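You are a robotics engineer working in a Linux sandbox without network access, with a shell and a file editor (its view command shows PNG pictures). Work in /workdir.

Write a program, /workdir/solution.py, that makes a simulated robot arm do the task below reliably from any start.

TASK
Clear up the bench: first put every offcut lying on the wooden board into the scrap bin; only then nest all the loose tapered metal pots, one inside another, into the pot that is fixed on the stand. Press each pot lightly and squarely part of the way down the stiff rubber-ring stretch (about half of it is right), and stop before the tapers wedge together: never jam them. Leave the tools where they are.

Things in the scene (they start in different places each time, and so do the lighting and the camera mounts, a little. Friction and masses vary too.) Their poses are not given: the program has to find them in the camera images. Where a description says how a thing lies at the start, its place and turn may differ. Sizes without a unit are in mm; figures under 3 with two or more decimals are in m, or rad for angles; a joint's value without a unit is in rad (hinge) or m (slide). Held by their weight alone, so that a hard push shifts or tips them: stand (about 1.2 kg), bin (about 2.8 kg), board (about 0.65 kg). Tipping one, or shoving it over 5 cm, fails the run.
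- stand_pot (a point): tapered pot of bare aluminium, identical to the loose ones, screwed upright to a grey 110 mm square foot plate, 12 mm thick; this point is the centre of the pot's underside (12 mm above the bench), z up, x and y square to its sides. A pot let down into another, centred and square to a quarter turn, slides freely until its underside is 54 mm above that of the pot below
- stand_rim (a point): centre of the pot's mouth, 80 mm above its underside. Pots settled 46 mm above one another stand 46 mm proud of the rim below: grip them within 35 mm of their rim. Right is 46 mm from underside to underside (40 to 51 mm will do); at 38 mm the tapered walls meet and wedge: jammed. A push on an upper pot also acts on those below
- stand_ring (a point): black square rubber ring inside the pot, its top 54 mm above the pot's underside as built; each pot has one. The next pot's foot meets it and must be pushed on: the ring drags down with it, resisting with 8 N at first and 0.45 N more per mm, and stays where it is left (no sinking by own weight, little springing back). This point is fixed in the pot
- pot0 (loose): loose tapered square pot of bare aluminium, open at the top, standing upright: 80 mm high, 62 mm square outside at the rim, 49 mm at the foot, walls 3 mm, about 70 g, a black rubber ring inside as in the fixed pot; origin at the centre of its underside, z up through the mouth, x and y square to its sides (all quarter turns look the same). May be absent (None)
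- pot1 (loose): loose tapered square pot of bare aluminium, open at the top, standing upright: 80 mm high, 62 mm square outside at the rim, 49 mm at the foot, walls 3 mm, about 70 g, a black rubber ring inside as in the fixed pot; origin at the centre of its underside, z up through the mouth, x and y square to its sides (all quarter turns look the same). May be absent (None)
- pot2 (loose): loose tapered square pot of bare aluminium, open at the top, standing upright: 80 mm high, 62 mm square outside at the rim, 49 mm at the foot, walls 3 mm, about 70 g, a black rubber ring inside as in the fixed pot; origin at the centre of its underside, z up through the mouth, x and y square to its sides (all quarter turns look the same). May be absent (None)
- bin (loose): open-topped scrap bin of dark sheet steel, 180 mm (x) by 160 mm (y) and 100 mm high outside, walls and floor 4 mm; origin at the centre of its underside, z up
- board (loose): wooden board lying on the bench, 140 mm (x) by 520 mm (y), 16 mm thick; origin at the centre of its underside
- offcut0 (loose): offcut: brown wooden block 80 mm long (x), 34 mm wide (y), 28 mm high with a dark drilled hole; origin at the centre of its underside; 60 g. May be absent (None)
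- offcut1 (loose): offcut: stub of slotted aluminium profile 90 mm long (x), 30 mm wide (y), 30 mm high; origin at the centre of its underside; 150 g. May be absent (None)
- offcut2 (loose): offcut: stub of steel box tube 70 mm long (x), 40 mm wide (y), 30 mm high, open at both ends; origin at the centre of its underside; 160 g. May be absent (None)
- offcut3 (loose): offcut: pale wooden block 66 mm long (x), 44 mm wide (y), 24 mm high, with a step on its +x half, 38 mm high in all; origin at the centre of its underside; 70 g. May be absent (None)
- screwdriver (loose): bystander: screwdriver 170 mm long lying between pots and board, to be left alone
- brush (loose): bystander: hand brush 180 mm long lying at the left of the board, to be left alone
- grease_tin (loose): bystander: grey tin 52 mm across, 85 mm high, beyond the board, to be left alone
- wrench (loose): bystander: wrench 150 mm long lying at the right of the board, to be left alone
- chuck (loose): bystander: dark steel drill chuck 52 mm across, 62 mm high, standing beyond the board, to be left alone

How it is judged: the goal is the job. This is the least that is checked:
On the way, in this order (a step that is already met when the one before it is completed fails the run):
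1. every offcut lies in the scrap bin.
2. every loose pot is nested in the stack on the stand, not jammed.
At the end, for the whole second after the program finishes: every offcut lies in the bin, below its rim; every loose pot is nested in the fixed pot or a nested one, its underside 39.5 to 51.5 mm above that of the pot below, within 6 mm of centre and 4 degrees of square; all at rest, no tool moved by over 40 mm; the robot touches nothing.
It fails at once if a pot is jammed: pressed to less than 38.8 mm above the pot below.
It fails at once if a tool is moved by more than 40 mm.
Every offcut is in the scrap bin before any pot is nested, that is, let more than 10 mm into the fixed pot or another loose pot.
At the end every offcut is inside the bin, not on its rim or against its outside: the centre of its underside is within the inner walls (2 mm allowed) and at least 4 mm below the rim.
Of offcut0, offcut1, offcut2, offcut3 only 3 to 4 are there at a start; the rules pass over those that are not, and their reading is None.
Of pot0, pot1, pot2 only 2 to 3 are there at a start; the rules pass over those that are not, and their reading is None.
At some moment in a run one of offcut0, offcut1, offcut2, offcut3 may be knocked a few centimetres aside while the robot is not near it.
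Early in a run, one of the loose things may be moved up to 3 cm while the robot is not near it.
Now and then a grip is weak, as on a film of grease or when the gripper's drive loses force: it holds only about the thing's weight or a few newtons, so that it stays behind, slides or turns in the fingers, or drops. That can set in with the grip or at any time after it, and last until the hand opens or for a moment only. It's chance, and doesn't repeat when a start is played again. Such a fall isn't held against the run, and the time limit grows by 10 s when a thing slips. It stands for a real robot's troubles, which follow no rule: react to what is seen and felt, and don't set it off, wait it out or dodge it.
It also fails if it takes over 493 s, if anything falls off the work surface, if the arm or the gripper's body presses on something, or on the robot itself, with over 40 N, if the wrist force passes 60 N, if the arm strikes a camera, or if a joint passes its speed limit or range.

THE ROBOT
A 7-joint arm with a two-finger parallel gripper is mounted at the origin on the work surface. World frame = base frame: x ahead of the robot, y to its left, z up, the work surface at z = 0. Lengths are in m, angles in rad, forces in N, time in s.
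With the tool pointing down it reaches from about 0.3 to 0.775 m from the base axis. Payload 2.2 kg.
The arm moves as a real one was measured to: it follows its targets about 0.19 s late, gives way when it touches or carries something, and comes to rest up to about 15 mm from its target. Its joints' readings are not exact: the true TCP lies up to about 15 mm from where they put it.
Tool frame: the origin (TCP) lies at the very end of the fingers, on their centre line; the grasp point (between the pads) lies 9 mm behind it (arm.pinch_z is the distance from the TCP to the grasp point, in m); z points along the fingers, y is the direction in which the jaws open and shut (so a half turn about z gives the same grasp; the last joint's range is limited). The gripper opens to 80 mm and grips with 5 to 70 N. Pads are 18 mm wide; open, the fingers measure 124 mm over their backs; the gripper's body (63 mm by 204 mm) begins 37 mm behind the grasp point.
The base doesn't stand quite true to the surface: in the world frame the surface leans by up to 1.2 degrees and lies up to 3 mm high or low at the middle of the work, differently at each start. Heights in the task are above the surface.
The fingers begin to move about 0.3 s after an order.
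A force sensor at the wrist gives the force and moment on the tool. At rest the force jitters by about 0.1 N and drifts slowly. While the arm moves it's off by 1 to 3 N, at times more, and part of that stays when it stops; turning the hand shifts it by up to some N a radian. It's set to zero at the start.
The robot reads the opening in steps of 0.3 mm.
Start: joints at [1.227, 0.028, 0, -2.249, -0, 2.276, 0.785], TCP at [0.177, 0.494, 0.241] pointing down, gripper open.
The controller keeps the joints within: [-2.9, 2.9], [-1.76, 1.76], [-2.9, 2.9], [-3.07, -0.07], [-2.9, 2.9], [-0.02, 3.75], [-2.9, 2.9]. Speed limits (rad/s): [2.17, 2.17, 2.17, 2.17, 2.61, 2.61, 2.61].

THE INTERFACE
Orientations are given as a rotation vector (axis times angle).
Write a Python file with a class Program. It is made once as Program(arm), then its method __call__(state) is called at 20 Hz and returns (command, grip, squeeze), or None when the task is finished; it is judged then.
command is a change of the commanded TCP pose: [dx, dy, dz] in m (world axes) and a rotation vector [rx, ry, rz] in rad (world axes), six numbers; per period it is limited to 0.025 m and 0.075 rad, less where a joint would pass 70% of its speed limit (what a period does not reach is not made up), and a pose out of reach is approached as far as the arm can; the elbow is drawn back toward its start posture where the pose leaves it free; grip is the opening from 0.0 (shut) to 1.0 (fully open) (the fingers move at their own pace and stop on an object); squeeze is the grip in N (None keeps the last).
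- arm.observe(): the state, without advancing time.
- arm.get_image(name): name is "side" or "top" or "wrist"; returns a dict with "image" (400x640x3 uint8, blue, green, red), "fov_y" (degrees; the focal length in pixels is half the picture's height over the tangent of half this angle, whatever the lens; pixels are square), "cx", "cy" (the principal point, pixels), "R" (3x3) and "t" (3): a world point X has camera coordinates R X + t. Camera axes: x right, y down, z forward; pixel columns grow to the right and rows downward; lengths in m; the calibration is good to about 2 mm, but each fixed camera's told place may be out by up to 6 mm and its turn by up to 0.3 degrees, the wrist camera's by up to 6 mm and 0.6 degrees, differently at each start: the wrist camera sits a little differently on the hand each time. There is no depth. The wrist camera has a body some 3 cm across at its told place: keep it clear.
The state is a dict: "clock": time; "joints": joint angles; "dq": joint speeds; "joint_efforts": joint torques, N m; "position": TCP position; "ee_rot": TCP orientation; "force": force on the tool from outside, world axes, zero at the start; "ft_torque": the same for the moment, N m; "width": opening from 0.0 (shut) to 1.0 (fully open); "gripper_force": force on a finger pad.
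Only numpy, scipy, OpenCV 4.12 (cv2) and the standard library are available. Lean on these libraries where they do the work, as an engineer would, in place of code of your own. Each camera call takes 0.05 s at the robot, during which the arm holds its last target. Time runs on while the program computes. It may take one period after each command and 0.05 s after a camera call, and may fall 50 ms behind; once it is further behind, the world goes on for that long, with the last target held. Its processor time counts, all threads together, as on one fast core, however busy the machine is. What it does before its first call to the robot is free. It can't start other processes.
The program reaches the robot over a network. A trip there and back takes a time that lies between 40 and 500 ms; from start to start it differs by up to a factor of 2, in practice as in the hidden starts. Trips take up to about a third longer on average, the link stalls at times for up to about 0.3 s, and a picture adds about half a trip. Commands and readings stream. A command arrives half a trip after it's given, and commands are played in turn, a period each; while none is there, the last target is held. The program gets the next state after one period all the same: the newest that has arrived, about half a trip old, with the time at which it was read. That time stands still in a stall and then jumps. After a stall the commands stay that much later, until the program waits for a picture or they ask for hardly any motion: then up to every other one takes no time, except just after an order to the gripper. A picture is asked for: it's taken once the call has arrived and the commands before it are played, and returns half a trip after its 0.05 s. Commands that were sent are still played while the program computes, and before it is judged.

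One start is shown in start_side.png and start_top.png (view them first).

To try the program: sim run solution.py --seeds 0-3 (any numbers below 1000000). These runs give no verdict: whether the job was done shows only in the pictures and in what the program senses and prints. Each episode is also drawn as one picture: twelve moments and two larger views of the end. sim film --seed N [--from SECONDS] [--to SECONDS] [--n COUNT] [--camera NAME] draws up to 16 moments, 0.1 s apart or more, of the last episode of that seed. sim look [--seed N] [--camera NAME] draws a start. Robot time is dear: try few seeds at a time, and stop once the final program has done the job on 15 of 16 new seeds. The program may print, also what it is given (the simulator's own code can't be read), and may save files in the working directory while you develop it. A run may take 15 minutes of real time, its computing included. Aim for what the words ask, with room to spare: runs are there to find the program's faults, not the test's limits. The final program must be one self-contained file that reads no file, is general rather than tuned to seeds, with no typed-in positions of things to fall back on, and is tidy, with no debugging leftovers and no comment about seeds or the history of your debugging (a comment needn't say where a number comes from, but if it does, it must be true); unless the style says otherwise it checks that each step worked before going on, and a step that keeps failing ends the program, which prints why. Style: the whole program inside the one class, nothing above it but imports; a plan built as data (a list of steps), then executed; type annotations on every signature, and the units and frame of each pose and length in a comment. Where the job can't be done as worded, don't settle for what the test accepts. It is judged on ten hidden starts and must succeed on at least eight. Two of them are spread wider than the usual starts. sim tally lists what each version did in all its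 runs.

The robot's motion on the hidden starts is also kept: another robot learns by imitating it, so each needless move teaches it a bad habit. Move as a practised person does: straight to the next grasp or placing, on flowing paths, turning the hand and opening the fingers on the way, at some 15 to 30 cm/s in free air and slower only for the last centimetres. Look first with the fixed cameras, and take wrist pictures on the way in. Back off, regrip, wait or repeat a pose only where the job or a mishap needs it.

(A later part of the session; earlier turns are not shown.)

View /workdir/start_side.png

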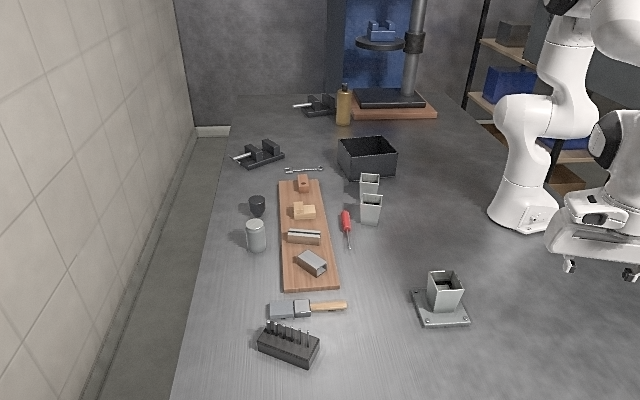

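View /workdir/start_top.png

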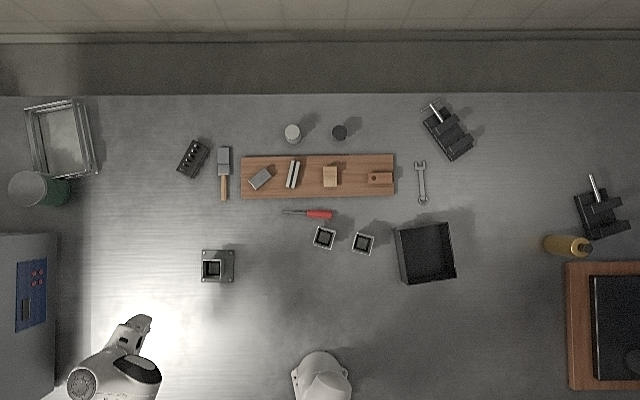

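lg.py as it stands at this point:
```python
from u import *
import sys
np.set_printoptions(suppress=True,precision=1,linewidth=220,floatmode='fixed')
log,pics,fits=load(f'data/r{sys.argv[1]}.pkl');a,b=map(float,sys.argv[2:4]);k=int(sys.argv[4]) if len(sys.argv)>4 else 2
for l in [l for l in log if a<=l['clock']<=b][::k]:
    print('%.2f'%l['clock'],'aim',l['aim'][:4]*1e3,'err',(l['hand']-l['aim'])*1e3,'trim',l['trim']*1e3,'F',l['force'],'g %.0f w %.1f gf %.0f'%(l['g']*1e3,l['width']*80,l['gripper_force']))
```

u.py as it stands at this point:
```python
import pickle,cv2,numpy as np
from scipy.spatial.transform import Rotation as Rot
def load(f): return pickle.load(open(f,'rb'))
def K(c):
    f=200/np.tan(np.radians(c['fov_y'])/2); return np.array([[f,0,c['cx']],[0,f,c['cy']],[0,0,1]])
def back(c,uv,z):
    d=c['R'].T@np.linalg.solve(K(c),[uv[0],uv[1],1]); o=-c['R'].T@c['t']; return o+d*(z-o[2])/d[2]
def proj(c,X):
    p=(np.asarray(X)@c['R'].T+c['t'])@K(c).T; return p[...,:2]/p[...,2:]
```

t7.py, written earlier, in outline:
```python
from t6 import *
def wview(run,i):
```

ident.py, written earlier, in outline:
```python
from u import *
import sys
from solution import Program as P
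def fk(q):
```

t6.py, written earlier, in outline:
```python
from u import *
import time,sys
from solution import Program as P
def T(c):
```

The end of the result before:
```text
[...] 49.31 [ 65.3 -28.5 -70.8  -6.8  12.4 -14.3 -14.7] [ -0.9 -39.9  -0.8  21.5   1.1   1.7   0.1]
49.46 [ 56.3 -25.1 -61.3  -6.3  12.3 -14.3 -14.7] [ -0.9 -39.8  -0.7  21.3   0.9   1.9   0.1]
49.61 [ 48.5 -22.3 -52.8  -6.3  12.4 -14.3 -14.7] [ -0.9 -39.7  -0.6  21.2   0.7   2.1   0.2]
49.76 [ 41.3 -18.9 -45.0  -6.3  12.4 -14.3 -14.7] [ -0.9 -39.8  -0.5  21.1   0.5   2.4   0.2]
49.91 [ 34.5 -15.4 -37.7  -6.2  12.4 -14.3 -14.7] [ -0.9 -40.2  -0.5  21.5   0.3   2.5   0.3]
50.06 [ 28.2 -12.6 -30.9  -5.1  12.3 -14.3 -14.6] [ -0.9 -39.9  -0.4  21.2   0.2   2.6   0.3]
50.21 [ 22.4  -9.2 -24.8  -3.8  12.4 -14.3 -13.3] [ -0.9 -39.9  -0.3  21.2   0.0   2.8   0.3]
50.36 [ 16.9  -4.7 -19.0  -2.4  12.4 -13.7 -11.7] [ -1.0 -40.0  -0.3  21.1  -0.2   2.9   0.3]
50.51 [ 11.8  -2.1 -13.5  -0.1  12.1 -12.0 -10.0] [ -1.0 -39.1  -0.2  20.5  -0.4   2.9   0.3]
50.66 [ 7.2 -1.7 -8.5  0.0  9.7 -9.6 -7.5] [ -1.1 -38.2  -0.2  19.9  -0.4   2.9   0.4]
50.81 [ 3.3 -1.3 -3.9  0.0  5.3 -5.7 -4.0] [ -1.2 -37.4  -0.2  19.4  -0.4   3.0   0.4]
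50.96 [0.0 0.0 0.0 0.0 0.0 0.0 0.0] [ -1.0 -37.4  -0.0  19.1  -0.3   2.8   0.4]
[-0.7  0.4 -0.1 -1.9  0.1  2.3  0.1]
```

```bash
cd /workdir && python3 lg.py 6 98 110 4 | cut -c1-150; grep -n -A18 "gate 62" out.txt; grep -A18 "gate 60" out.txt; grep -A22 "gate 40" out.txt
```

```bash
cd /workdir && python3 - <<'E'
from u import *
ims=[]
for run,ii in ((2,(13,20,25)),(5,(13,20,25)),(6,(17,23,29)),(7,(15,19,20)),(3,(14,17,17))):
    log,pics,fits=load(f'data/r{run}.pkl')
    row=[]
    for i in ii:
        im=pics[i]['image'][130:300,130:470];im=(255*(im/255)**.8).astype(np.uint8)
        row.append(cv2.resize(im,None,fx=1.85,fy=1.85,interpolation=cv2.INTER_CUBIC))
    ims.append(np.hstack(row))
cv2.imwrite('pics/a.png',np.vstack(ims))
E
```

View /workdir/pics/a.png

```text
98.31 aim [ 471.3 -425.1  266.7 -142.5] err [ -0.3   1.8   0.8  -2.9 -22.3   0.6] trim [ 1.6  0.5  0.7 -0.4  9.9 -2.0] F [ 0.1 -0.4 -0.4] g 0 w 59.8 g
98.51 aim [ 470.0 -425.7  259.5 -145.0] err [  1.3   2.0   8.7  -0.6 -21.4  -4.2] trim [ 1.4  0.2  1.6  0.2 17.4 -1.7] F [ 0.3 -0.5 -0.6] g 0 w 59.8 g
98.70 aim [ 470.0 -425.7  255.9 -145.0] err [  1.3   1.9  12.3  -0.6 -21.4  -4.3] trim [ 1.3  0.1  1.6  0.5 20.1 -1.6] F [ 0.3 -0.7 -0.8] g 0 w 59.8 g
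98.91 aim [ 470.0 -425.7  252.3 -145.0] err [  1.3   2.1  15.7  -0.7 -20.5  -4.1] trim [ 1.2  0.1  1.5  0.6 21.1 -1.4] F [ 0.4 -0.4 -0.5] g 0 w 59.8 g
99.11 aim [ 469.9 -425.7  248.7 -145.0] err [ -0.1   1.4  14.8  -3.0 -13.3  -0.1] trim [ 1.2  0.0  1.3  0.5 21.5 -1.3] F [ 0.4 -0.9 -0.6] g 0 w 59.8 g
99.31 aim [ 469.9 -425.7  245.1 -145.0] err [-1.3  1.1 13.0 -4.6 -4.9  3.9] trim [ 1.6 -0.1  1.2  0.9 19.4 -1.5] F [ 0.7 -0.8 -0.8] g 0 w 59.8 gf 50
99.51 aim [ 469.9 -425.7  244.3 -145.0] err [-1.2  1.7 10.7 -4.3  1.5  4.8] trim [ 2.0 -0.6  1.1  1.3 17.5 -2.4] F [ 0.7 -0.7 -0.5] g 0 w 59.8 gf 50
99.71 aim [ 469.9 -425.7  244.3 -145.0] err [-1.2  2.3  7.7 -4.0  7.5  5.6] trim [ 2.0 -1.2  1.0  1.5 15.7 -3.0] F [ 0.2 -0.8 -0.2] g 0 w 59.8 gf 50
99.91 aim [ 469.9 -425.7  244.3 -145.0] err [-1.1  2.0  7.3 -4.7 10.7  3.4] trim [ 2.0 -1.4  0.8  1.8 14.1 -3.0] F [ 0.1 -0.7  2.0] g 0 w 59.8 gf 50
100.11 aim [ 469.9 -425.7  244.3 -145.0] err [-1.0  1.9  7.2 -5.2 13.3  1.0] trim [ 2.0 -1.6 -0.6  2.2 12.5 -2.7] F [-0.2 -1.1  2.9] g 0 w 59.8 gf 50
100.31 aim [ 469.9 -425.7  244.3 -145.0] err [-0.9  1.7  7.2 -5.7 15.7 -1.5] trim [ 2.2 -1.6 -3.1  2.9  9.6 -2.4] F [-0.3 -1.0  3.0] g 0 w 59.8 gf 50
100.51 aim [ 469.9 -425.7  244.3 -145.0] err [-0.8  1.5  7.2 -6.1 17.8 -3.6] trim [ 2.4 -1.8 -4.6  3.7  6.0 -2.2] F [-0.2 -0.9  3.4] g 0 w 59.8 gf 50
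100.65 aim [ 469.9 -425.7  244.3 -145.0] err [-0.9  1.4  7.2 -5.1 18.2 -3.9] trim [ 2.5 -2.1 -5.3  3.8  3.0 -1.9] F [-0.2 -0.9  3.7] g 0 w 59.8 gf 50
100.65 aim [ 469.9 -425.7  244.3 -145.0] err [-0.9  1.4  7.2 -5.1 18.2 -3.9] trim [ 2.5 -2.2 -5.7  3.7  1.4 -1.8] F [-0.2 -0.9  3.7] g 0 w 59.8 gf 50
101.11 aim [ 469.9 -425.7  244.3 -145.0] err [-0.6  1.4  6.8  2.1 15.9 -2.3] trim [ 2.5 -2.4 -6.7  3.3 -0.1 -1.6] F [-0.3 -0.5  4.7] g 0 w 59.8 gf 50
101.31 aim [ 469.9 -425.7  244.3 -145.0] err [-0.6  1.3  6.8  3.1 15.4 -2.1] trim [ 2.5 -2.6 -8.4  3.0 -2.0 -1.4] F [-0.5 -0.7  4.5] g 0 w 59.8 gf 50
101.51 aim [ 469.9 -425.7  244.3 -145.0] err [-0.3  1.2  6.6  5.9 13.3 -1.6] trim [ 2.5 -2.7 -9.9  2.3 -3.9 -1.3] F [-0.8 -0.5  5.0] g 0 w 59.8 gf 50
101.71 aim [ 469.9 -425.7  244.3 -145.0] err [-0.2  1.0  6.6  8.6 11.8 -1.1] trim [  2.5  -2.8 -10.9   0.5  -5.4  -1.1] F [-0.5  0.2  4.8] g 0 w 59.8 
101.91 aim [ 469.9 -425.7  240.7 -145.0] err [-0.2  0.7 10.1 10.5 10.5 -1.0] trim [  2.4  -2.8 -10.9  -1.5  -6.2  -1.0] F [-0.8 -0.1  5.3] g 0 w 59.8 
102.10 aim [ 469.9 -425.7  237.1 -145.0] err [-0.1  0.2 13.5 12.3  8.7 -1.3] trim [  2.4  -2.6 -10.9  -3.7  -6.4  -0.9] F [-1.0 -0.1  6.1] g 0 w 59.8 
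102.31 aim [ 469.9 -425.7  233.5 -145.0] err [ 0.1 -0.3 17.0 13.3  6.2 -1.6] trim [  2.3  -2.4 -10.9  -5.6  -6.4  -0.8] F [-1.2  0.1  7.0] g 0 w 59.8 
102.51 aim [ 469.9 -425.7  229.9 -145.0] err [ 0.3 -0.5 20.5 12.3  4.6 -1.5] trim [  2.1  -2.2 -10.9  -6.7  -6.3  -0.7] F [-1.2  0.3  7.1] g 0 w 59.8 
102.71 aim [ 469.9 -425.7  233.0 -145.0] err [ 0.7 -0.6 17.0 10.4  3.2 -1.6] trim [  2.0  -2.1 -10.9  -6.9  -6.3  -0.7] F [-1.3  0.8  9.0] g 0 w 59.8 
102.90 aim [ 470.0 -425.7  256.3 -145.0] err [ 1.0 -0.6 -6.8  8.3  2.1 -2.0] trim [  2.2  -2.4 -10.9  -5.5  -6.4  -0.8] F [-1.6  0.9  9.6] g 0 w 59.8 
103.11 aim [ 469.1 -425.5  270.2 -146.2] err [  2.3  -0.8 -22.8   7.6  -1.1  -0.8] trim [  1.7  -2.2 -15.0  -6.8  -5.7  -0.7] F [-1.1  0.7 10.3] g 0 w
103.31 aim [ 468.1 -425.2  266.5 -147.7] err [  3.8  -0.8 -21.5   7.6  -3.5   1.3] trim [  1.0  -1.9 -15.0  -7.7  -4.9   0.1] F [-1.1  1.1 11.7] g 0 w
103.51 aim [ 468.3 -424.7  259.3 -147.3] err [  3.2  -3.4 -12.8   2.6  -4.9  -6.7] trim [ -0.2  -1.1 -10.5  -7.5  -3.8   1.6] F [-1.0  1.0 12.1] g 0 w
104.82 aim [ 469.5 -420.9  251.3 -144.6] err [  2.1  -7.0  -4.9   0.2  -1.7 -10.9] trim [-1.8  0.0 -3.8 -7.7 -2.7  3.0] F [ 0.3 -0.4 -0.7] g 0 w 59.8 
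105.02 aim [ 469.5 -420.9  247.7 -144.6] err [  2.2  -7.0  -1.3   0.2  -1.7 -10.9] trim [-2.3  0.4 -1.9 -7.8 -2.4  3.5] F [ 0.5 -0.6 -0.6] g 0 w 59.8 
105.22 aim [ 469.5 -420.9  244.1 -144.6] err [  2.2  -6.9   2.3   0.2  -1.7 -10.9] trim [-2.5  0.5 -1.0 -7.6 -2.2  3.7] F [ 0.6 -0.6 -0.9] g 0 w 59.8 
105.42 aim [ 469.5 -420.9  240.5 -144.6] err [  3.2  -5.0   5.2   3.1  -0.2 -10.3] trim [-3.0  0.5 -0.3 -7.3 -2.0  3.9] F [ 0.3 -0.9 -1.0] g 0 w 59.8 
105.62 aim [ 469.4 -420.9  236.9 -144.6] err [ 3.5 -2.6  7.1  4.9  2.1 -7.2] trim [-3.9  0.6  0.7 -8.3 -1.8  4.2] F [ 0.4 -0.8 -0.7] g 0 w 59.8 gf 50
105.82 aim [ 469.4 -420.9  235.2 -144.6] err [ 2.6 -1.8  7.2  5.0  4.1 -4.2] trim [-4.2  1.3  0.8 -9.0 -2.2  4.8] F [ 0.1 -0.5 -0.5] g 0 w 59.8 gf 50
106.02 aim [ 469.4 -420.9  235.2 -144.6] err [ 1.3 -0.9  5.3  5.2  6.4 -0.7] trim [-4.0  1.3  0.7 -9.2 -3.6  4.3] F [ 0.4 -0.9 -0.6] g 0 w 59.8 gf 50
106.22 aim [ 469.4 -420.9  232.5 -144.6] err [-0.0 -0.5  6.4  4.5  8.6  1.9] trim [-3.6  1.2  0.7 -9.1 -5.2  3.9] F [ 0.4 -1.0 -0.4] g 0 w 59.8 gf 50
106.42 aim [ 469.4 -420.9  228.9 -144.6] err [-0.7  0.1  8.9  4.0 10.4  3.7] trim [-3.2  1.0  0.7 -8.8 -7.1  3.5] F [ 1.1 -1.0 -0.5] g 0 w 59.8 gf 50
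106.62 aim [ 469.4 -420.9  225.3 -144.6] err [-0.5  0.6 12.1  3.7 10.2  4.3] trim [-3.1  0.9  0.7 -9.1 -8.2  3.2] F [ 1.1 -1.3 -0.5] g 0 w 59.8 gf 50
106.82 aim [ 469.4 -420.9  221.7 -144.6] err [-0.4  0.7 15.2  3.5  8.8  4.1] trim [-3.0  0.8  0.7 -9.4 -8.5  2.8] F [ 1.3 -1.3 -0.2] g 0 w 59.8 gf 50
107.02 aim [ 469.4 -420.9  218.1 -144.6] err [-0.4  0.9 16.8  3.7  5.9  2.2] trim [-2.8  0.7  0.7 -9.4 -8.1  2.6] F [ 1.2 -1.5 -0.3] g 0 w 59.8 gf 50
107.22 aim [ 469.4 -420.9  214.5 -144.6] err [-0.7  1.4 17.7  3.7  3.9  1.4] trim [-2.5  0.4  0.7 -9.5 -7.5  2.3] F [ 1.7 -1.4 -0.1] g 0 w 59.8 gf 50
107.42 aim [ 469.4 -420.9  210.9 -144.6] err [-0.7  1.3 17.8  3.4  2.6  0.9] trim [-2.3  0.2  0.7 -9.4 -7.4  2.1] F [ 1.5 -1.2 -0.3] g 0 w 59.8 gf 50
107.61 aim [ 469.4 -420.9  207.3 -144.6] err [-0.6  1.0 18.0  3.2  2.0  0.3] trim [-2.1  0.1  0.7 -9.4 -7.3  1.9] F [ 1.5 -1.6  0.0] g 0 w 59.8 gf 50
107.82 aim [ 469.4 -420.9  203.7 -144.6] err [-0.2  0.5 18.2  3.0  1.4 -0.4] trim [-2.0  0.1  0.7 -9.4 -6.8  1.7] F [ 1.1 -2.0  1.2] g 0 w 59.8 gf 50
108.02 aim [ 469.4 -420.9  200.1 -144.6] err [ 0.1 -0.9 20.5  2.0 -1.3 -2.9] trim [-2.0  0.3  0.7 -9.1 -6.1  1.6] F [ 1.5 -1.7  2.2] g 0 w 59.8 gf 50
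108.22 aim [ 469.4 -420.9  215.8 -144.6] err [ 0.7 -1.4  4.4  2.4 -3.5 -4.9] trim [-2.1  0.3  0.7 -9.2 -6.3  1.7] F [ 1.2 -1.6  3.7] g 0 w 59.8 gf 50
108.42 aim [ 469.4 -420.9  233.8 -144.6] err [  1.1  -1.8 -13.9   2.6  -5.4  -6.6] trim [-2.2  0.5 -1.9 -9.3 -6.2  2.6] F [ 1.2 -1.8  5.4] g 0 w 59.8 
108.61 aim [ 468.3 -420.6  256.1 -145.3] err [  2.6  -2.3 -36.5   3.6  -8.8  -6.4] trim [-2.8  1.4 -8.9 -9.1 -4.6  5.5] F [ 0.9 -1.5  7.0] g 0 w 59.8 
108.82 aim [ 467.7 -420.4  255.1 -145.7] err [  3.6  -2.5 -35.4   4.4 -11.2  -6.0] trim [ -3.3   1.7 -10.2  -9.1  -2.7   7.5] F [ 0.5 -1.3  4.3] g 0 w
109.91 aim [ 465.6 -420.2  254.9 -145.4] err [  3.0  -0.4 -12.9   3.4  -9.4  -7.4] trim [-3.7  1.8 -5.6 -9.4  0.8 10.1] F [ 0.7 -1.1 -0.6] g 0 w 59.8 
337:    gate 62 [-1.337  0.768  3.587]
338-      83.53 cmd 83.0 now 83.6 F -0.1 [-1.3  0.8] 60.1
339-      83.83 cmd 77.6 now 83.4 F -0.1 [-1.1  0.8] 60.1
340-      84.13 cmd 72.2 now 83.5 F -0.1 [-1.   0.7] 60.1
341-      84.43 cmd 66.8 now 80.5 F -0.0 [-0.7  0.5] 60.1
342-      84.73 cmd 61.4 now 74.6 F 0.0 [0.  0.2] 60.1
343-      85.03 cmd 56.0 now 69.5 F -0.1 [ 0.7 -0.3] 60.1
344-      85.33 cmd 50.6 now 64.4 F -0.2 [ 1.4 -0.8] 60.1
345-      85.62 cmd 45.2 now 59.5 F -0.0 [ 2.1 -0.8] 60.1
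346-      85.93 cmd 39.8 now 57.0 F 3.1 [ 2.9 -1.4] 60.1
347-      86.23 cmd 35.3 now 56.8 F 6.0 [ 3.3 -1.4] 59.8
348-      86.53 cmd 31.7 now 56.0 F 8.4 [ 3.5 -1.3] 59.8
349-      86.83 cmd 28.3 now 54.1 F 9.4 [ 3.3 -1.2] 59.8
350-      87.13 cmd 26.0 now 52.6 F 9.7 [ 3.2 -1.1] 59.8
351-      87.43 cmd 24.5 now 51.3 F 10.8 [ 3.2 -1. ] 59.8
352-    pressed: ring 56.9 now 50.4 push 11.6
353-    held 0.48 [  4.9   0.2  22.7  14.8 -25.8   4.7] 23.4
354-    pot 3 stands 46.8 mm above the pot below.
355-     88.8 s  done: nest pot 3
    gate 60 [-1.309  0.77   3.478]
      114.97 cmd 83.0 now 83.5 F -0.1 [-1.3  0.8] 59.8
      115.27 cmd 77.6 now 83.3 F -0.0 [-1.1  0.8] 59.8
      115.58 cmd 72.2 now 83.3 F -0.0 [-0.9  0.7] 59.8
      115.87 cmd 66.8 now 80.3 F 0.2 [-0.1  0. ] 59.8
      116.17 cmd 61.4 now 74.5 F -0.2 [ 1.  -0.6] 59.8
      116.47 cmd 56.0 now 69.7 F -0.2 [ 1.9 -1.1] 59.8
      116.78 cmd 50.6 now 64.9 F -0.1 [ 2.8 -1.3] 59.8
      117.08 cmd 45.2 now 59.7 F 0.1 [ 3.1 -1.1] 59.8
      117.38 cmd 39.8 now 57.2 F 2.8 [ 3.4 -0.9] 59.8
      117.67 cmd 35.3 now 56.8 F 6.3 [ 4.1 -0.9] 59.8
      117.97 cmd 31.7 now 55.6 F 8.5 [ 4.3 -0.8] 59.8
      118.28 cmd 28.6 now 53.8 F 10.1 [ 4.4 -0.7] 59.8
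      118.58 cmd 26.4 now 52.8 F 11.8 [ 4.4 -0.7] 59.8
      118.88 cmd 24.8 now 52.1 F 13.1 [ 4.3 -0.6] 59.8
      119.17 cmd 23.3 now 51.2 F 13.2 [ 4.1 -0.5] 59.8
    pressed: ring 57.0 now 50.7 push 13.3
    held 0.45 [-1.6  0.2 23.  -0.5  1.  -1.9] 23.4
    pot 2 stands 46.7 mm above the pot below.
    gate 40 [-1.212  1.44   4.556]
      34.78 cmd 83.0 now 84.6 F -0.0 [-1.2  1.4] 59.1
      35.08 cmd 77.6 now 84.4 F -0.2 [-1.2  0.9] 59.1
      35.38 cmd 72.2 now 82.5 F 0.2 [-0.1  0.4] 59.1
      35.68 cmd 66.8 now 76.7 F 0.1 [ 0.2 -0. ] 59.1
      35.98 cmd 61.4 now 71.4 F 0.0 [ 0.1 -0.4] 59.1
      36.28 cmd 56.0 now 66.2 F 0.0 [ 0.3 -0.8] 59.1
      36.58 cmd 50.6 now 61.0 F 0.4 [ 0.8 -0.2] 59.1
      36.88 cmd 45.2 now 56.0 F 2.5 [1.2 0.3] 59.1
      37.18 cmd 39.8 now 55.9 F 5.7 [1.2 0.3] 59.1
      37.48 cmd 36.2 now 55.5 F 8.5 [ 1.3 -0.1] 59.1
      37.77 cmd 32.6 now 54.3 F 10.1 [ 1.5 -0.1] 59.1
      38.08 cmd 29.2 now 53.6 F 11.0 [1.6 0. ] 59.1
      38.38 cmd 26.4 now 52.7 F 11.6 [1.6 0. ] 59.1
      38.68 cmd 24.3 now 51.7 F 12.9 [1.6 0.1] 59.1
      38.98 cmd 22.7 now 51.0 F 13.7 [1.7 0.2] 59.1
      39.28 cmd 21.2 now 50.6 F 14.0 [1.6 0.2] 59.1
      39.58 cmd 19.7 now 50.1 F 14.8 [ 1.7 -0. ] 59.1
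    pressed: ring 56.0 now 49.6 push 14.9
    held 0.51 [ 1.2 -0.8 24.6  4.2 22.4 13. ] 28.0
    pot 3 stands 44.1 mm above the pot below.
     40.7 s  done: nest pot 3
    sight pot 2 0.55 [-0.2 -5.3 -4.  14.3 -2.5  1.4]
```

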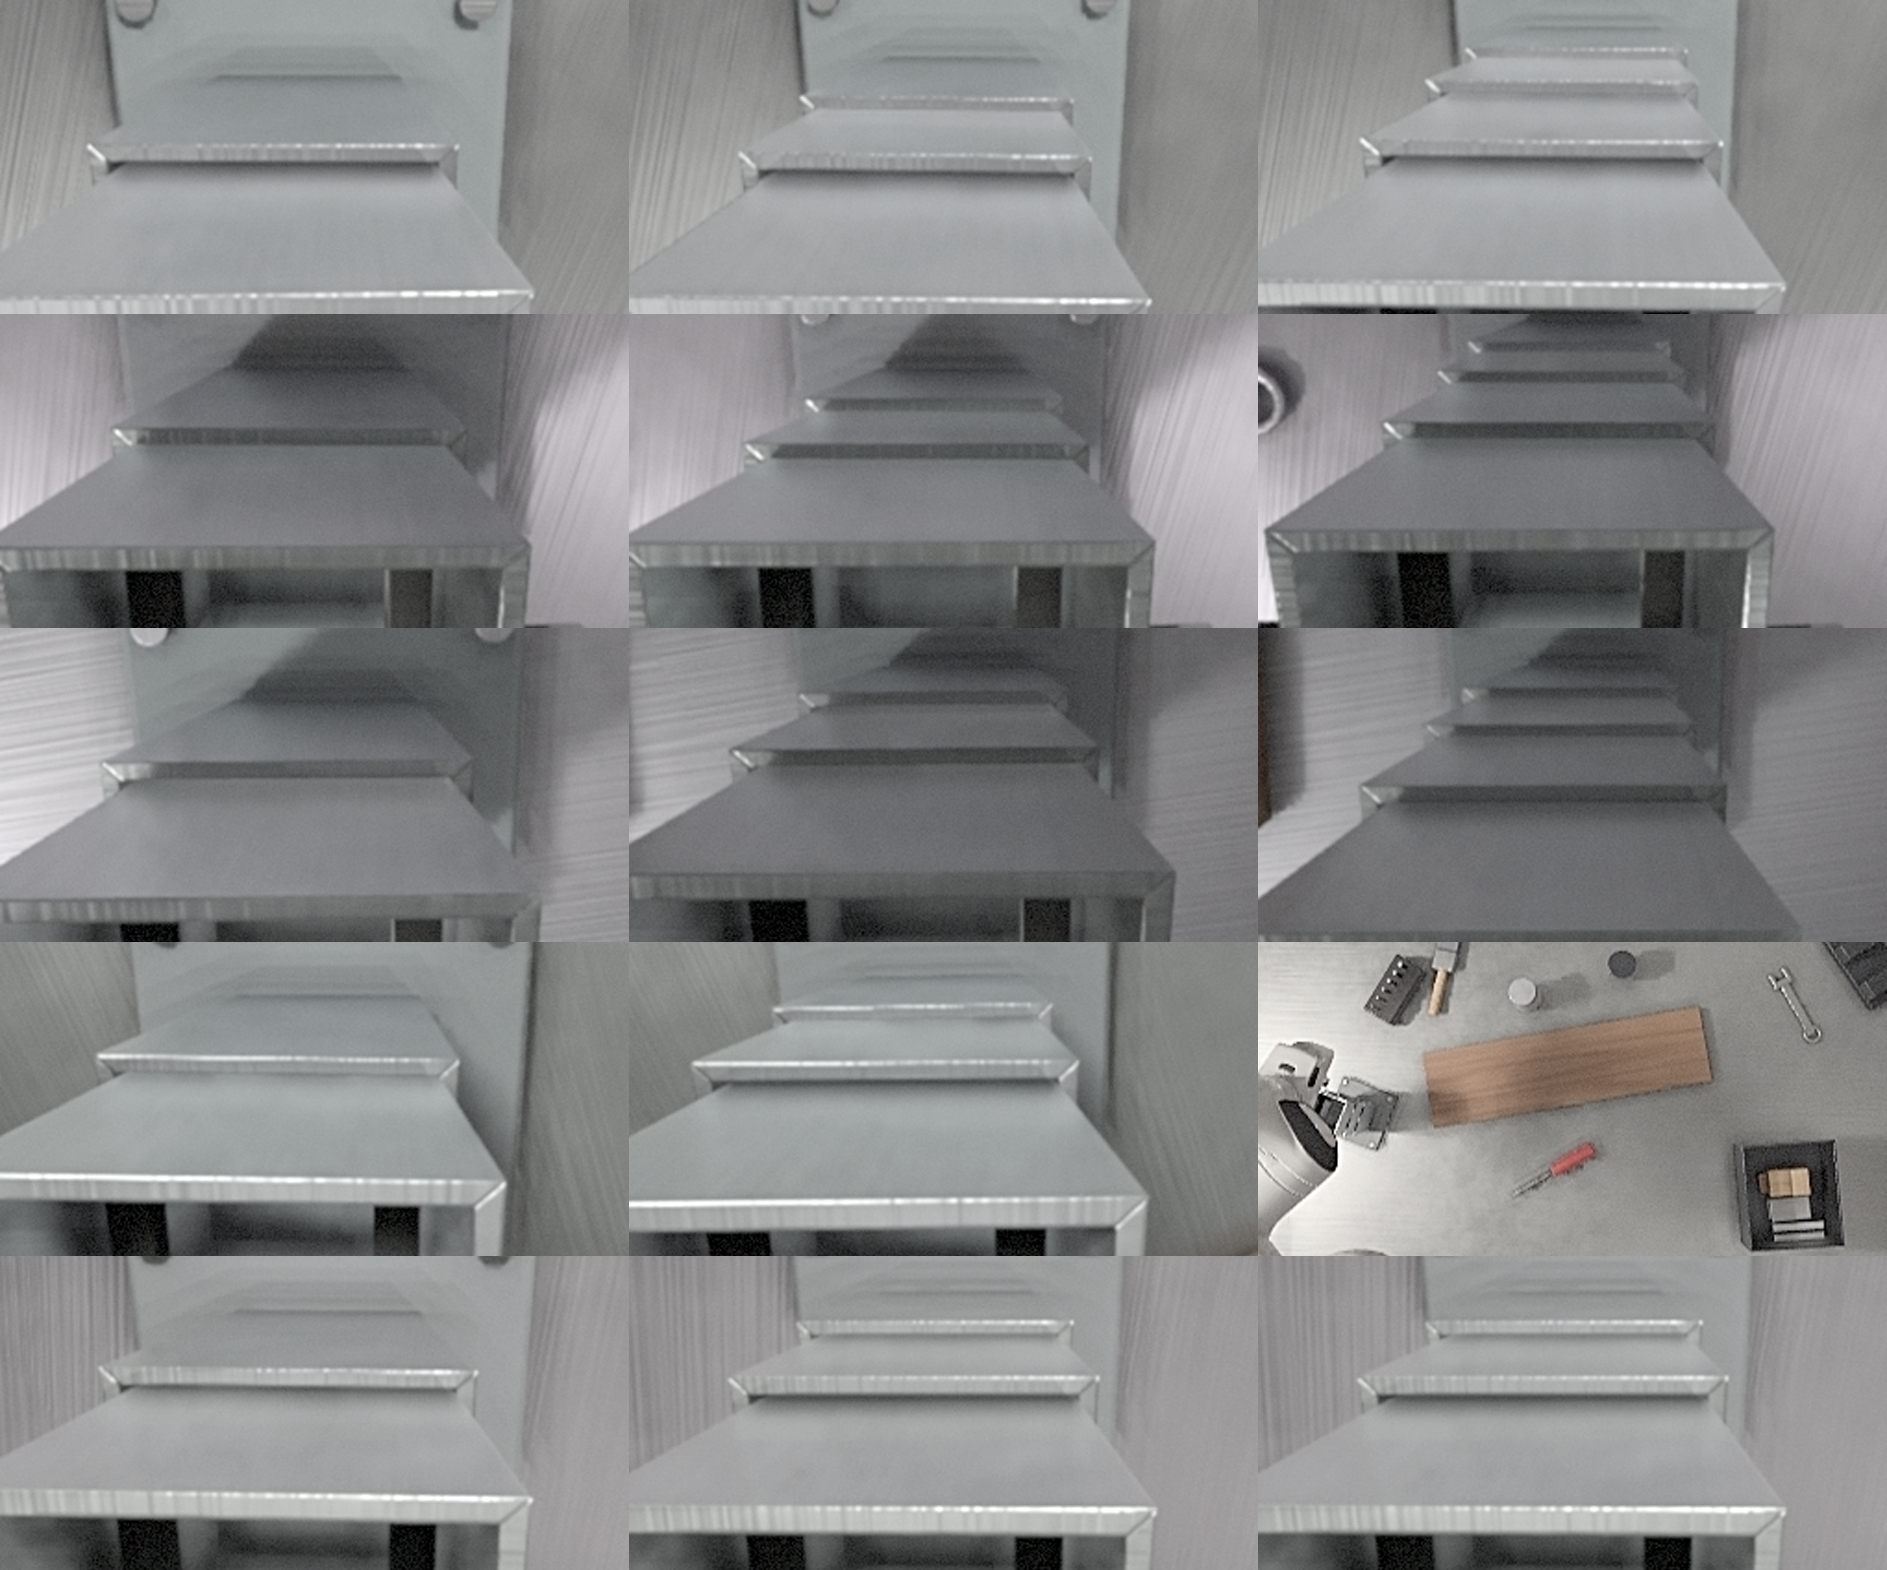

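```bash
cd /workdir && export OMP_NUM_THREADS=1 OPENBLAS_NUM_THREADS=1 && python3 - <<'E'
from t7 import *
from ident import fk
ims=[]
for run in (2,5,6,7,3,4):
    log,pics,fits=load(f'data/r{run}.pkl')
    c=[q for q in pics if q['name']=='side'][-1]
    u=proj(c,np.array(c['st']['position'])-[0,0,.16]).astype(int)
    im=cv2.copyMakeBorder(c['image'],80,80,80,80,0)[u[1]+80-50:u[1]+80+50,u[0]+80-50:u[0]+80+50]
    ims.append(cv2.resize(im,None,fx=6,fy=6,interpolation=cv2.INTER_CUBIC))
    print(-c['R'].T@c['t'],c['fov_y'])
    l=[l for l in log if l['force'][2]>10][-1]
    pp,R,J=fk(np.array(l['joints']));K_=np.diag([40,30,50,25,35,25,10.])+J.T@np.diag([750]*3+[15]*3)@J
    C=J@np.linalg.solve(K_,J.T);r=pp[:2]/np.hypot(*pp[:2]);t=np.array([-r[1],r[0]])
    d=C[:,2]*1e3;print('r %.2f z %.2f'%(np.hypot(*pp[:2]),pp[2]),'per N: radial %.2f tang %.2f z %.2f mm; tilt about tangent %.2f radial %.2f mrad'%(d[:2]@r,d[:2]@t,d[2],d[3:5]@t,d[3:5]@r),'Crr %.2f Ctt %.2f'%(r@C[:2,:2]@r*1e3,t@C[:2,:2]@t*1e3))
cv2.imwrite('pics/a.png',np.vstack([np.hstack(ims[:3]),np.hstack(ims[3:])]))
v,h=wview(7,15);np.set_printoptions(precision=3);print(np.linalg.inv(v.mount),v.lens)
E
```

View /workdir/pics/a.png

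```text
[0.725 0.945 0.743] 54.18412690864767
r 0.64 z 0.21 per N: radial 0.11 tang 0.00 z 1.17 mm; tilt about tangent -1.08 radial -0.02 mrad Crr 0.92 Ctt 1.22
[0.733 0.931 0.755] 54.18412690864767
r 0.57 z 0.21 per N: radial 0.13 tang -0.00 z 1.13 mm; tilt about tangent -1.18 radial 0.03 mrad Crr 0.95 Ctt 1.20
[0.738 0.968 0.716] 54.18412690864767
r 0.64 z 0.21 per N: radial 0.11 tang -0.00 z 1.17 mm; tilt about tangent -1.10 radial 0.01 mrad Crr 0.92 Ctt 1.22
[0.712 0.929 0.737] 54.18412690864767
r 0.68 z 0.17 per N: radial 0.13 tang 0.00 z 1.17 mm; tilt about tangent -0.94 radial -0.02 mrad Crr 0.89 Ctt 1.23
[0.73  0.953 0.725] 54.18412690864767
r 0.44 z 0.16 per N: radial 0.21 tang -0.00 z 0.98 mm; tilt about tangent -1.31 radial -0.09 mrad Crr 0.97 Ctt 1.12
[0.728 0.959 0.718] 54.18412690864767
r 0.64 z 0.17 per N: radial 0.13 tang -0.00 z 1.15 mm; tilt about tangent -0.98 radial 0.06 mrad Crr 0.93 Ctt 1.23
[[-0.006 -0.946 -0.325  0.07 ]
 [-1.     0.005  0.002 -0.016]
 [-0.     0.325 -0.946  0.092]
 [ 0.     0.     0.     1.   ]] [[392.276   0.    324.31 ]
 [  0.    392.276 205.872]
 [  0.      0.      1.   ]]
```

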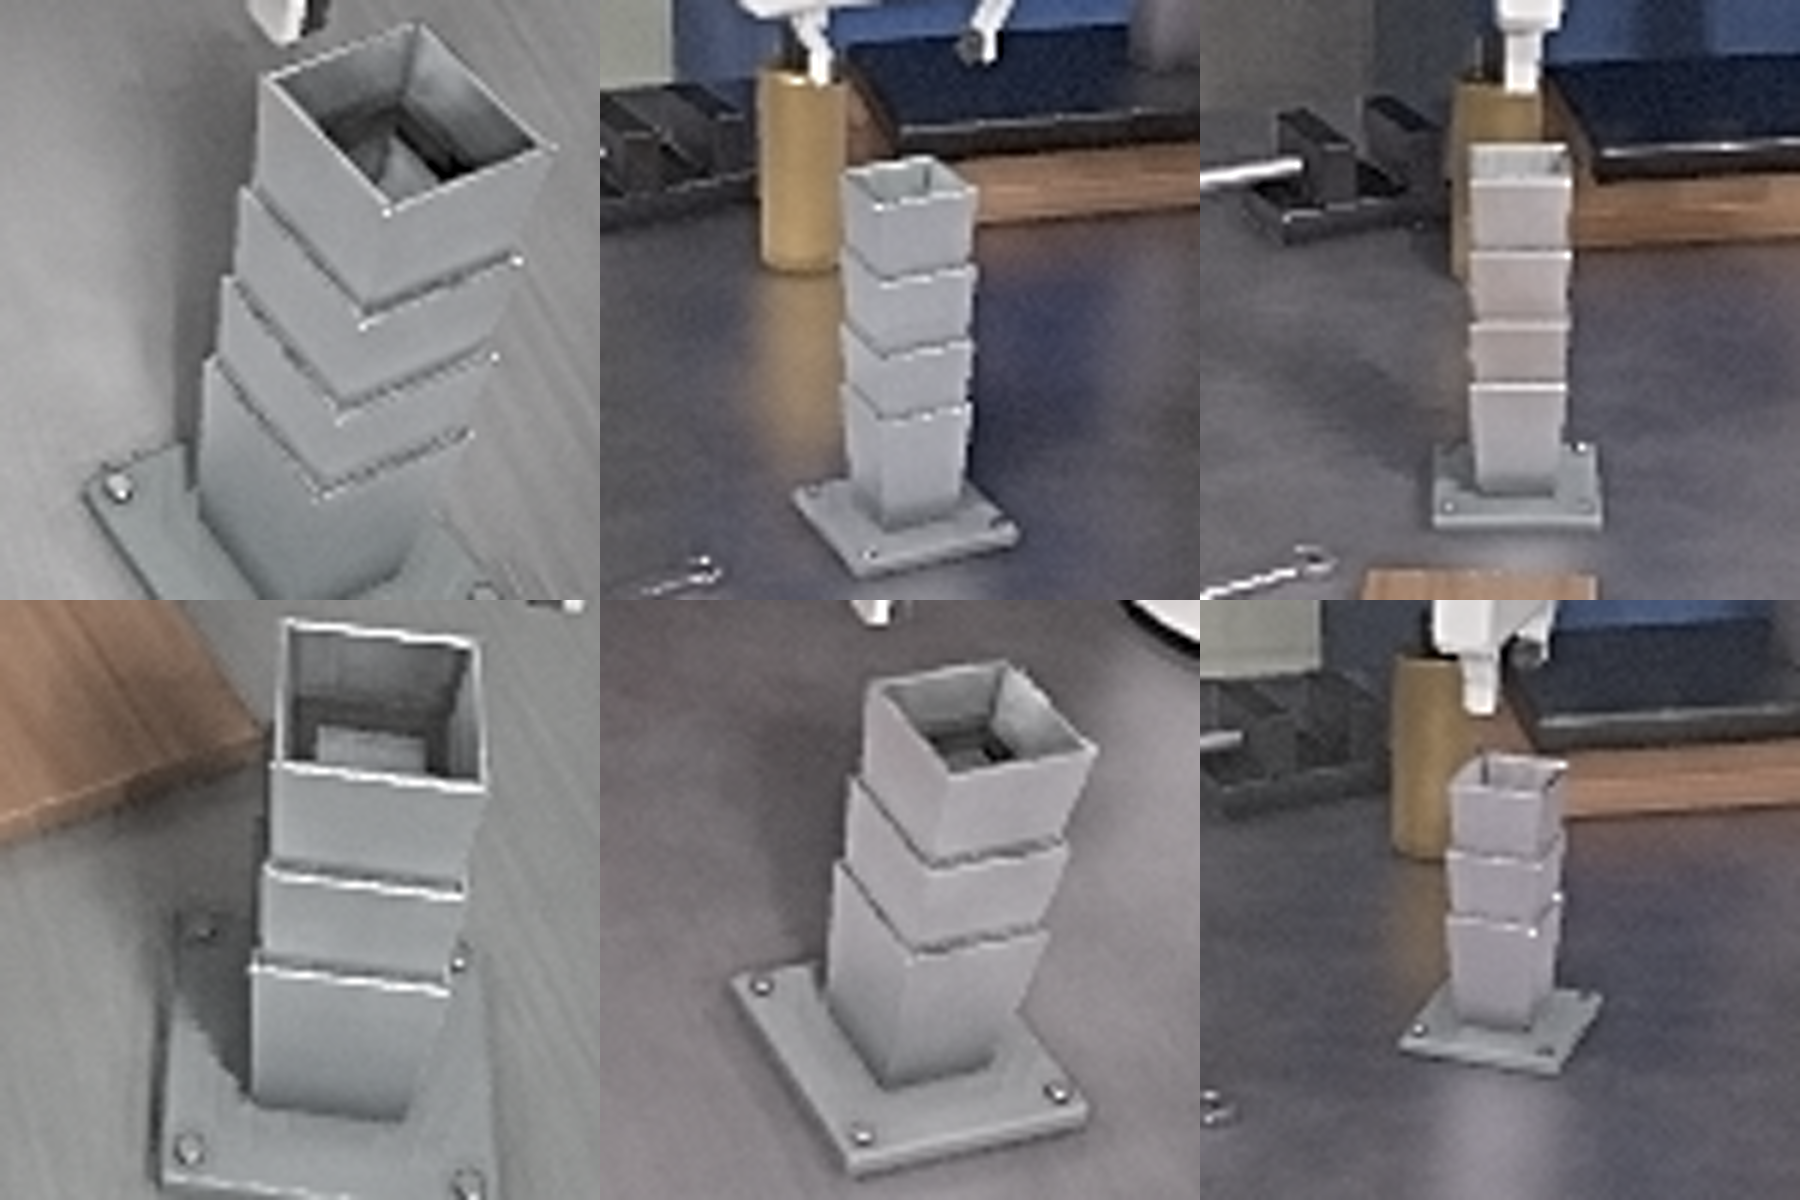

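```bash
cd /workdir && export OMP_NUM_THREADS=1 OPENBLAS_NUM_THREADS=1 && cat > gauge.py <<'E'
# offline: spacing of the finished stack from the last side picture
from t6 import *
from scipy.signal import find_peaks
def gauge(run):
    log,pics,fits=load(f'data/r{run}.pkl')
    c=[q for q in pics if q['name']=='side'][-1];v=P.View(c,T(c))
    l=[l for l in log if l['force'][2]>7 and l['width']>.6][-1];h=l['hand']
    n=int(round((h[2]+.023-.095)/.047))
    g=np.r_[h[:2],.092+.047*n,h[3],0,0]
    r,q=p.seek(p.rater(v,p.wire((0,0,0),0,p.outline(p.loop(.031,.031,0))+[e for e in p.walls(p.loop(.031,.031,0),p.loop(.0275,.0275,-.04))[::2]]+p.outline(p.loop(.055,.055,.012-g[2])),.03)),g,(.03,.04,0,0),(.002,.002,0,.05),(1.3,.7,.5))
    eye=(np.linalg.inv(p.frame(q))@np.r_[v.eye,1])[:3]
    cs=p.loop(.030,.030,0);zs=np.arange(.015,-.047*n-.02,-.0002);out=[];ims=[]
    G=cv2.cvtColor(c['image'],cv2.COLOR_BGR2GRAY).astype(np.float32)
    for a,b in zip(cs,np.roll(cs,-1,0)):
        m=(a+b)/2
        if m@eye/np.linalg.norm(m)/np.linalg.norm(eye[:2])<.45: continue
        pts=np.linspace(a,b,60)[8:-8][None]+zs[:,None,None]*[0,0,1]
        im=cv2.remap(G,v.project(p.put(q,pts)).astype(np.float32),None,cv2.INTER_CUBIC);pr=im.mean(1);ims.append(im)
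        from scipy.ndimage import gaussian_filter1d as gf
        d=gf(pr,5,order=1) # dark gap above, bright rim below
        z=[]
        for k in range(n+1):
            mm=np.abs(zs-(z[-1]-.046 if z else 0))<.009
            z.append(zs[mm][np.argmax(d[mm])])
        out.append(-np.diff(z)*1000)
    return out,np.hstack(ims)
if __name__=='__main__':
    ims=[]
    for run in sys.argv[1:]:
        try:
            o,im=gauge(run);print(run,'top->down',*[x.round(1) for x in o]);ims.append(cv2.copyMakeBorder(im,0,900-len(im),0,10,0))
        except Exception as e: print(run,'gauge failed',e)
    cv2.imwrite('pics/g.png',np.hstack(ims).clip(0,255).astype(np.uint8))
E
python3 gauge.py 2 5 6 7 3 4
```

View /workdir/pics/g.png

```text
2 top->down [50.4 44.  44.8] [48.2 44.4 38.4]
5 top->down [48.8 47.4 43.6]
6 top->down [46.8 45.4 41.6]
7 top->down [49.8 46.8]
3 top->down [47.4 44. ] [49.6 43.8]
4 top->down [46.2 43.8]
```

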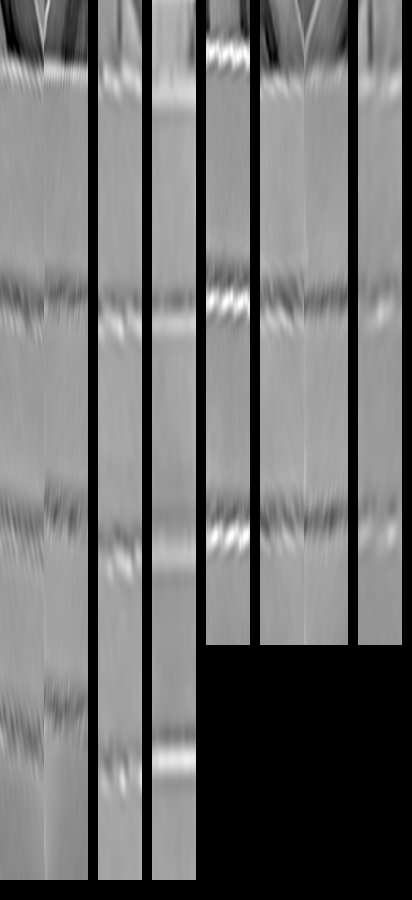

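```bash
cd /workdir && export OMP_NUM_THREADS=1 OPENBLAS_NUM_THREADS=1 && cat > t10.py <<'E'
from t7 import *
import io,contextlib
rim=p.loop(.031,.031,0);inner=p.loop(.028,.028,0)
upper=p.wire((0,0,0),0,p.outline(rim)+p.outline(inner,-1)+p.walls(rim,p.loop(.0282,.0282,-.035))[::2],.016)
ims=[]
for run in (2,5,6,7,3,4):
    log,pics,fits=load(f'data/r{run}.pkl')
    for i,c in enumerate(pics[:-1]):
        if c['name']!='wrist' or i<4: continue
        prev=[l for l in log if l['clock']<c['st']['clock']-1e-6][-1]
        if prev['width']*80<55 or prev['width']*80>63: continue
        v,h=wview(run,i);p.mount=v.mount;p.state=prev
        with contextlib.redirect_stdout(io.StringIO()):
          if prev['g']<0.07: held=p.sight_held(v,p.pot,p.gripped_pose());continue
          g=held.copy();g[2]=p.gripped_pose()[2]
          o=[p.sight_held(v,s,g) for s in (p.mouth,upper,p.mouth_and_ring)]
        print(run,i,'held',held[:3]*1e3,'w %.1f'%(g[2]*1e3),*[(x-held)[:3]*1e3 for x in o])
        if (run,i) in((2,13),(6,17)):
            im=cv2.resize(v.im,None,fx=2,fy=2);draw(im,v,p.mouth,o[0],2);draw(im,v,p.mouth,held,2,(0,0,255));ims.append(im[450:])
cv2.imwrite('pics/a.png',np.vstack(ims))
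E
python3 t10.py
```

View /workdir/pics/a.png

```text
2 13 held [ 3.5   0.01 27.99] w 28.0 [-2.29 -0.81 -3.37] [-0.04 -0.04  0.01] [-0.1  -0.03  0.06]
2 20 held [ 0.18  0.27 22.85] w 23.4 [-0.13  0.07 -0.04] [-0.03  0.04 -0.06] [-0.07  0.05  0.07]
2 25 held [ 3.23  0.14 24.64] w 24.9 [-0.29 -0.05 -0.32] [-0.19 -0.04 -0.31] [-0.36  0.19  0.05]
5 13 held [-0.8   0.02 23.04] w 23.4 [-0.13 -0.06 -0.07] [-0.13 -0.07  0.02] [-0.05 -0.09  0.16]
5 20 held [-1.35  0.08 23.01] w 23.4 [ 0.27 -0.01  0.05] [ 0.15 -0.05  0.1 ] [0.31 0.   0.04]
5 25 held [-2.44  0.16 15.2 ] w 20.3 [0.23 0.   0.12] [ 0.13 -0.01  0.11] [0.21 0.04 0.27]
6 17 held [ 2.04  0.2  23.27] w 23.4 [0.41 0.07 0.  ] [0.23 0.02 0.23] [0.36 0.05 0.25]
6 23 held [ 4.49 -0.01 22.7 ] w 23.4 [0.39 0.19 0.01] [0.2  0.08 0.1 ] [ 0.35  0.19 -0.17]
6 29 held [-2.02  0.13 23.06] w 23.4 [ 0.41  0.05 -0.09] [-0.13 -0.14 -0.75] [ 0.46  0.06 -0.05]
7 15 held [ 4.39  0.09 22.42] w 21.8 [0.03 0.03 0.2 ] [0.02 0.03 0.09] [0.02 0.   0.08]
7 19 held [ 5.67 -0.06 30.26] w 31.1 [-0.32  0.02  0.16] [-0.06  0.    0.1 ] [-0.32 -0.08  0.25]
3 14 held [ 4.02 -0.04 22.36] w 21.8 [0.01 0.03 0.05] [0.06 0.03 0.04] [-0.03  0.04  0.38]
3 17 held [ 2.2  -0.09 22.25] w 23.4 [-0.13 -0.1  -0.09] [-0.04 -0.08 -0.06] [-0.03 -0.04  0.54]
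4 12 held [ 2.    0.03 28.54] w 28.0 [1.8  0.71 2.68] [-0.04 -0.04 -0.68] [-5.24 -0.73 -4.4 ]
4 15 held [-1.72 -0.05 28.46] w 28.0 [0.67 0.18 0.35] [0.37 0.1  0.24] [ 0.07  0.22 -0.75]
```

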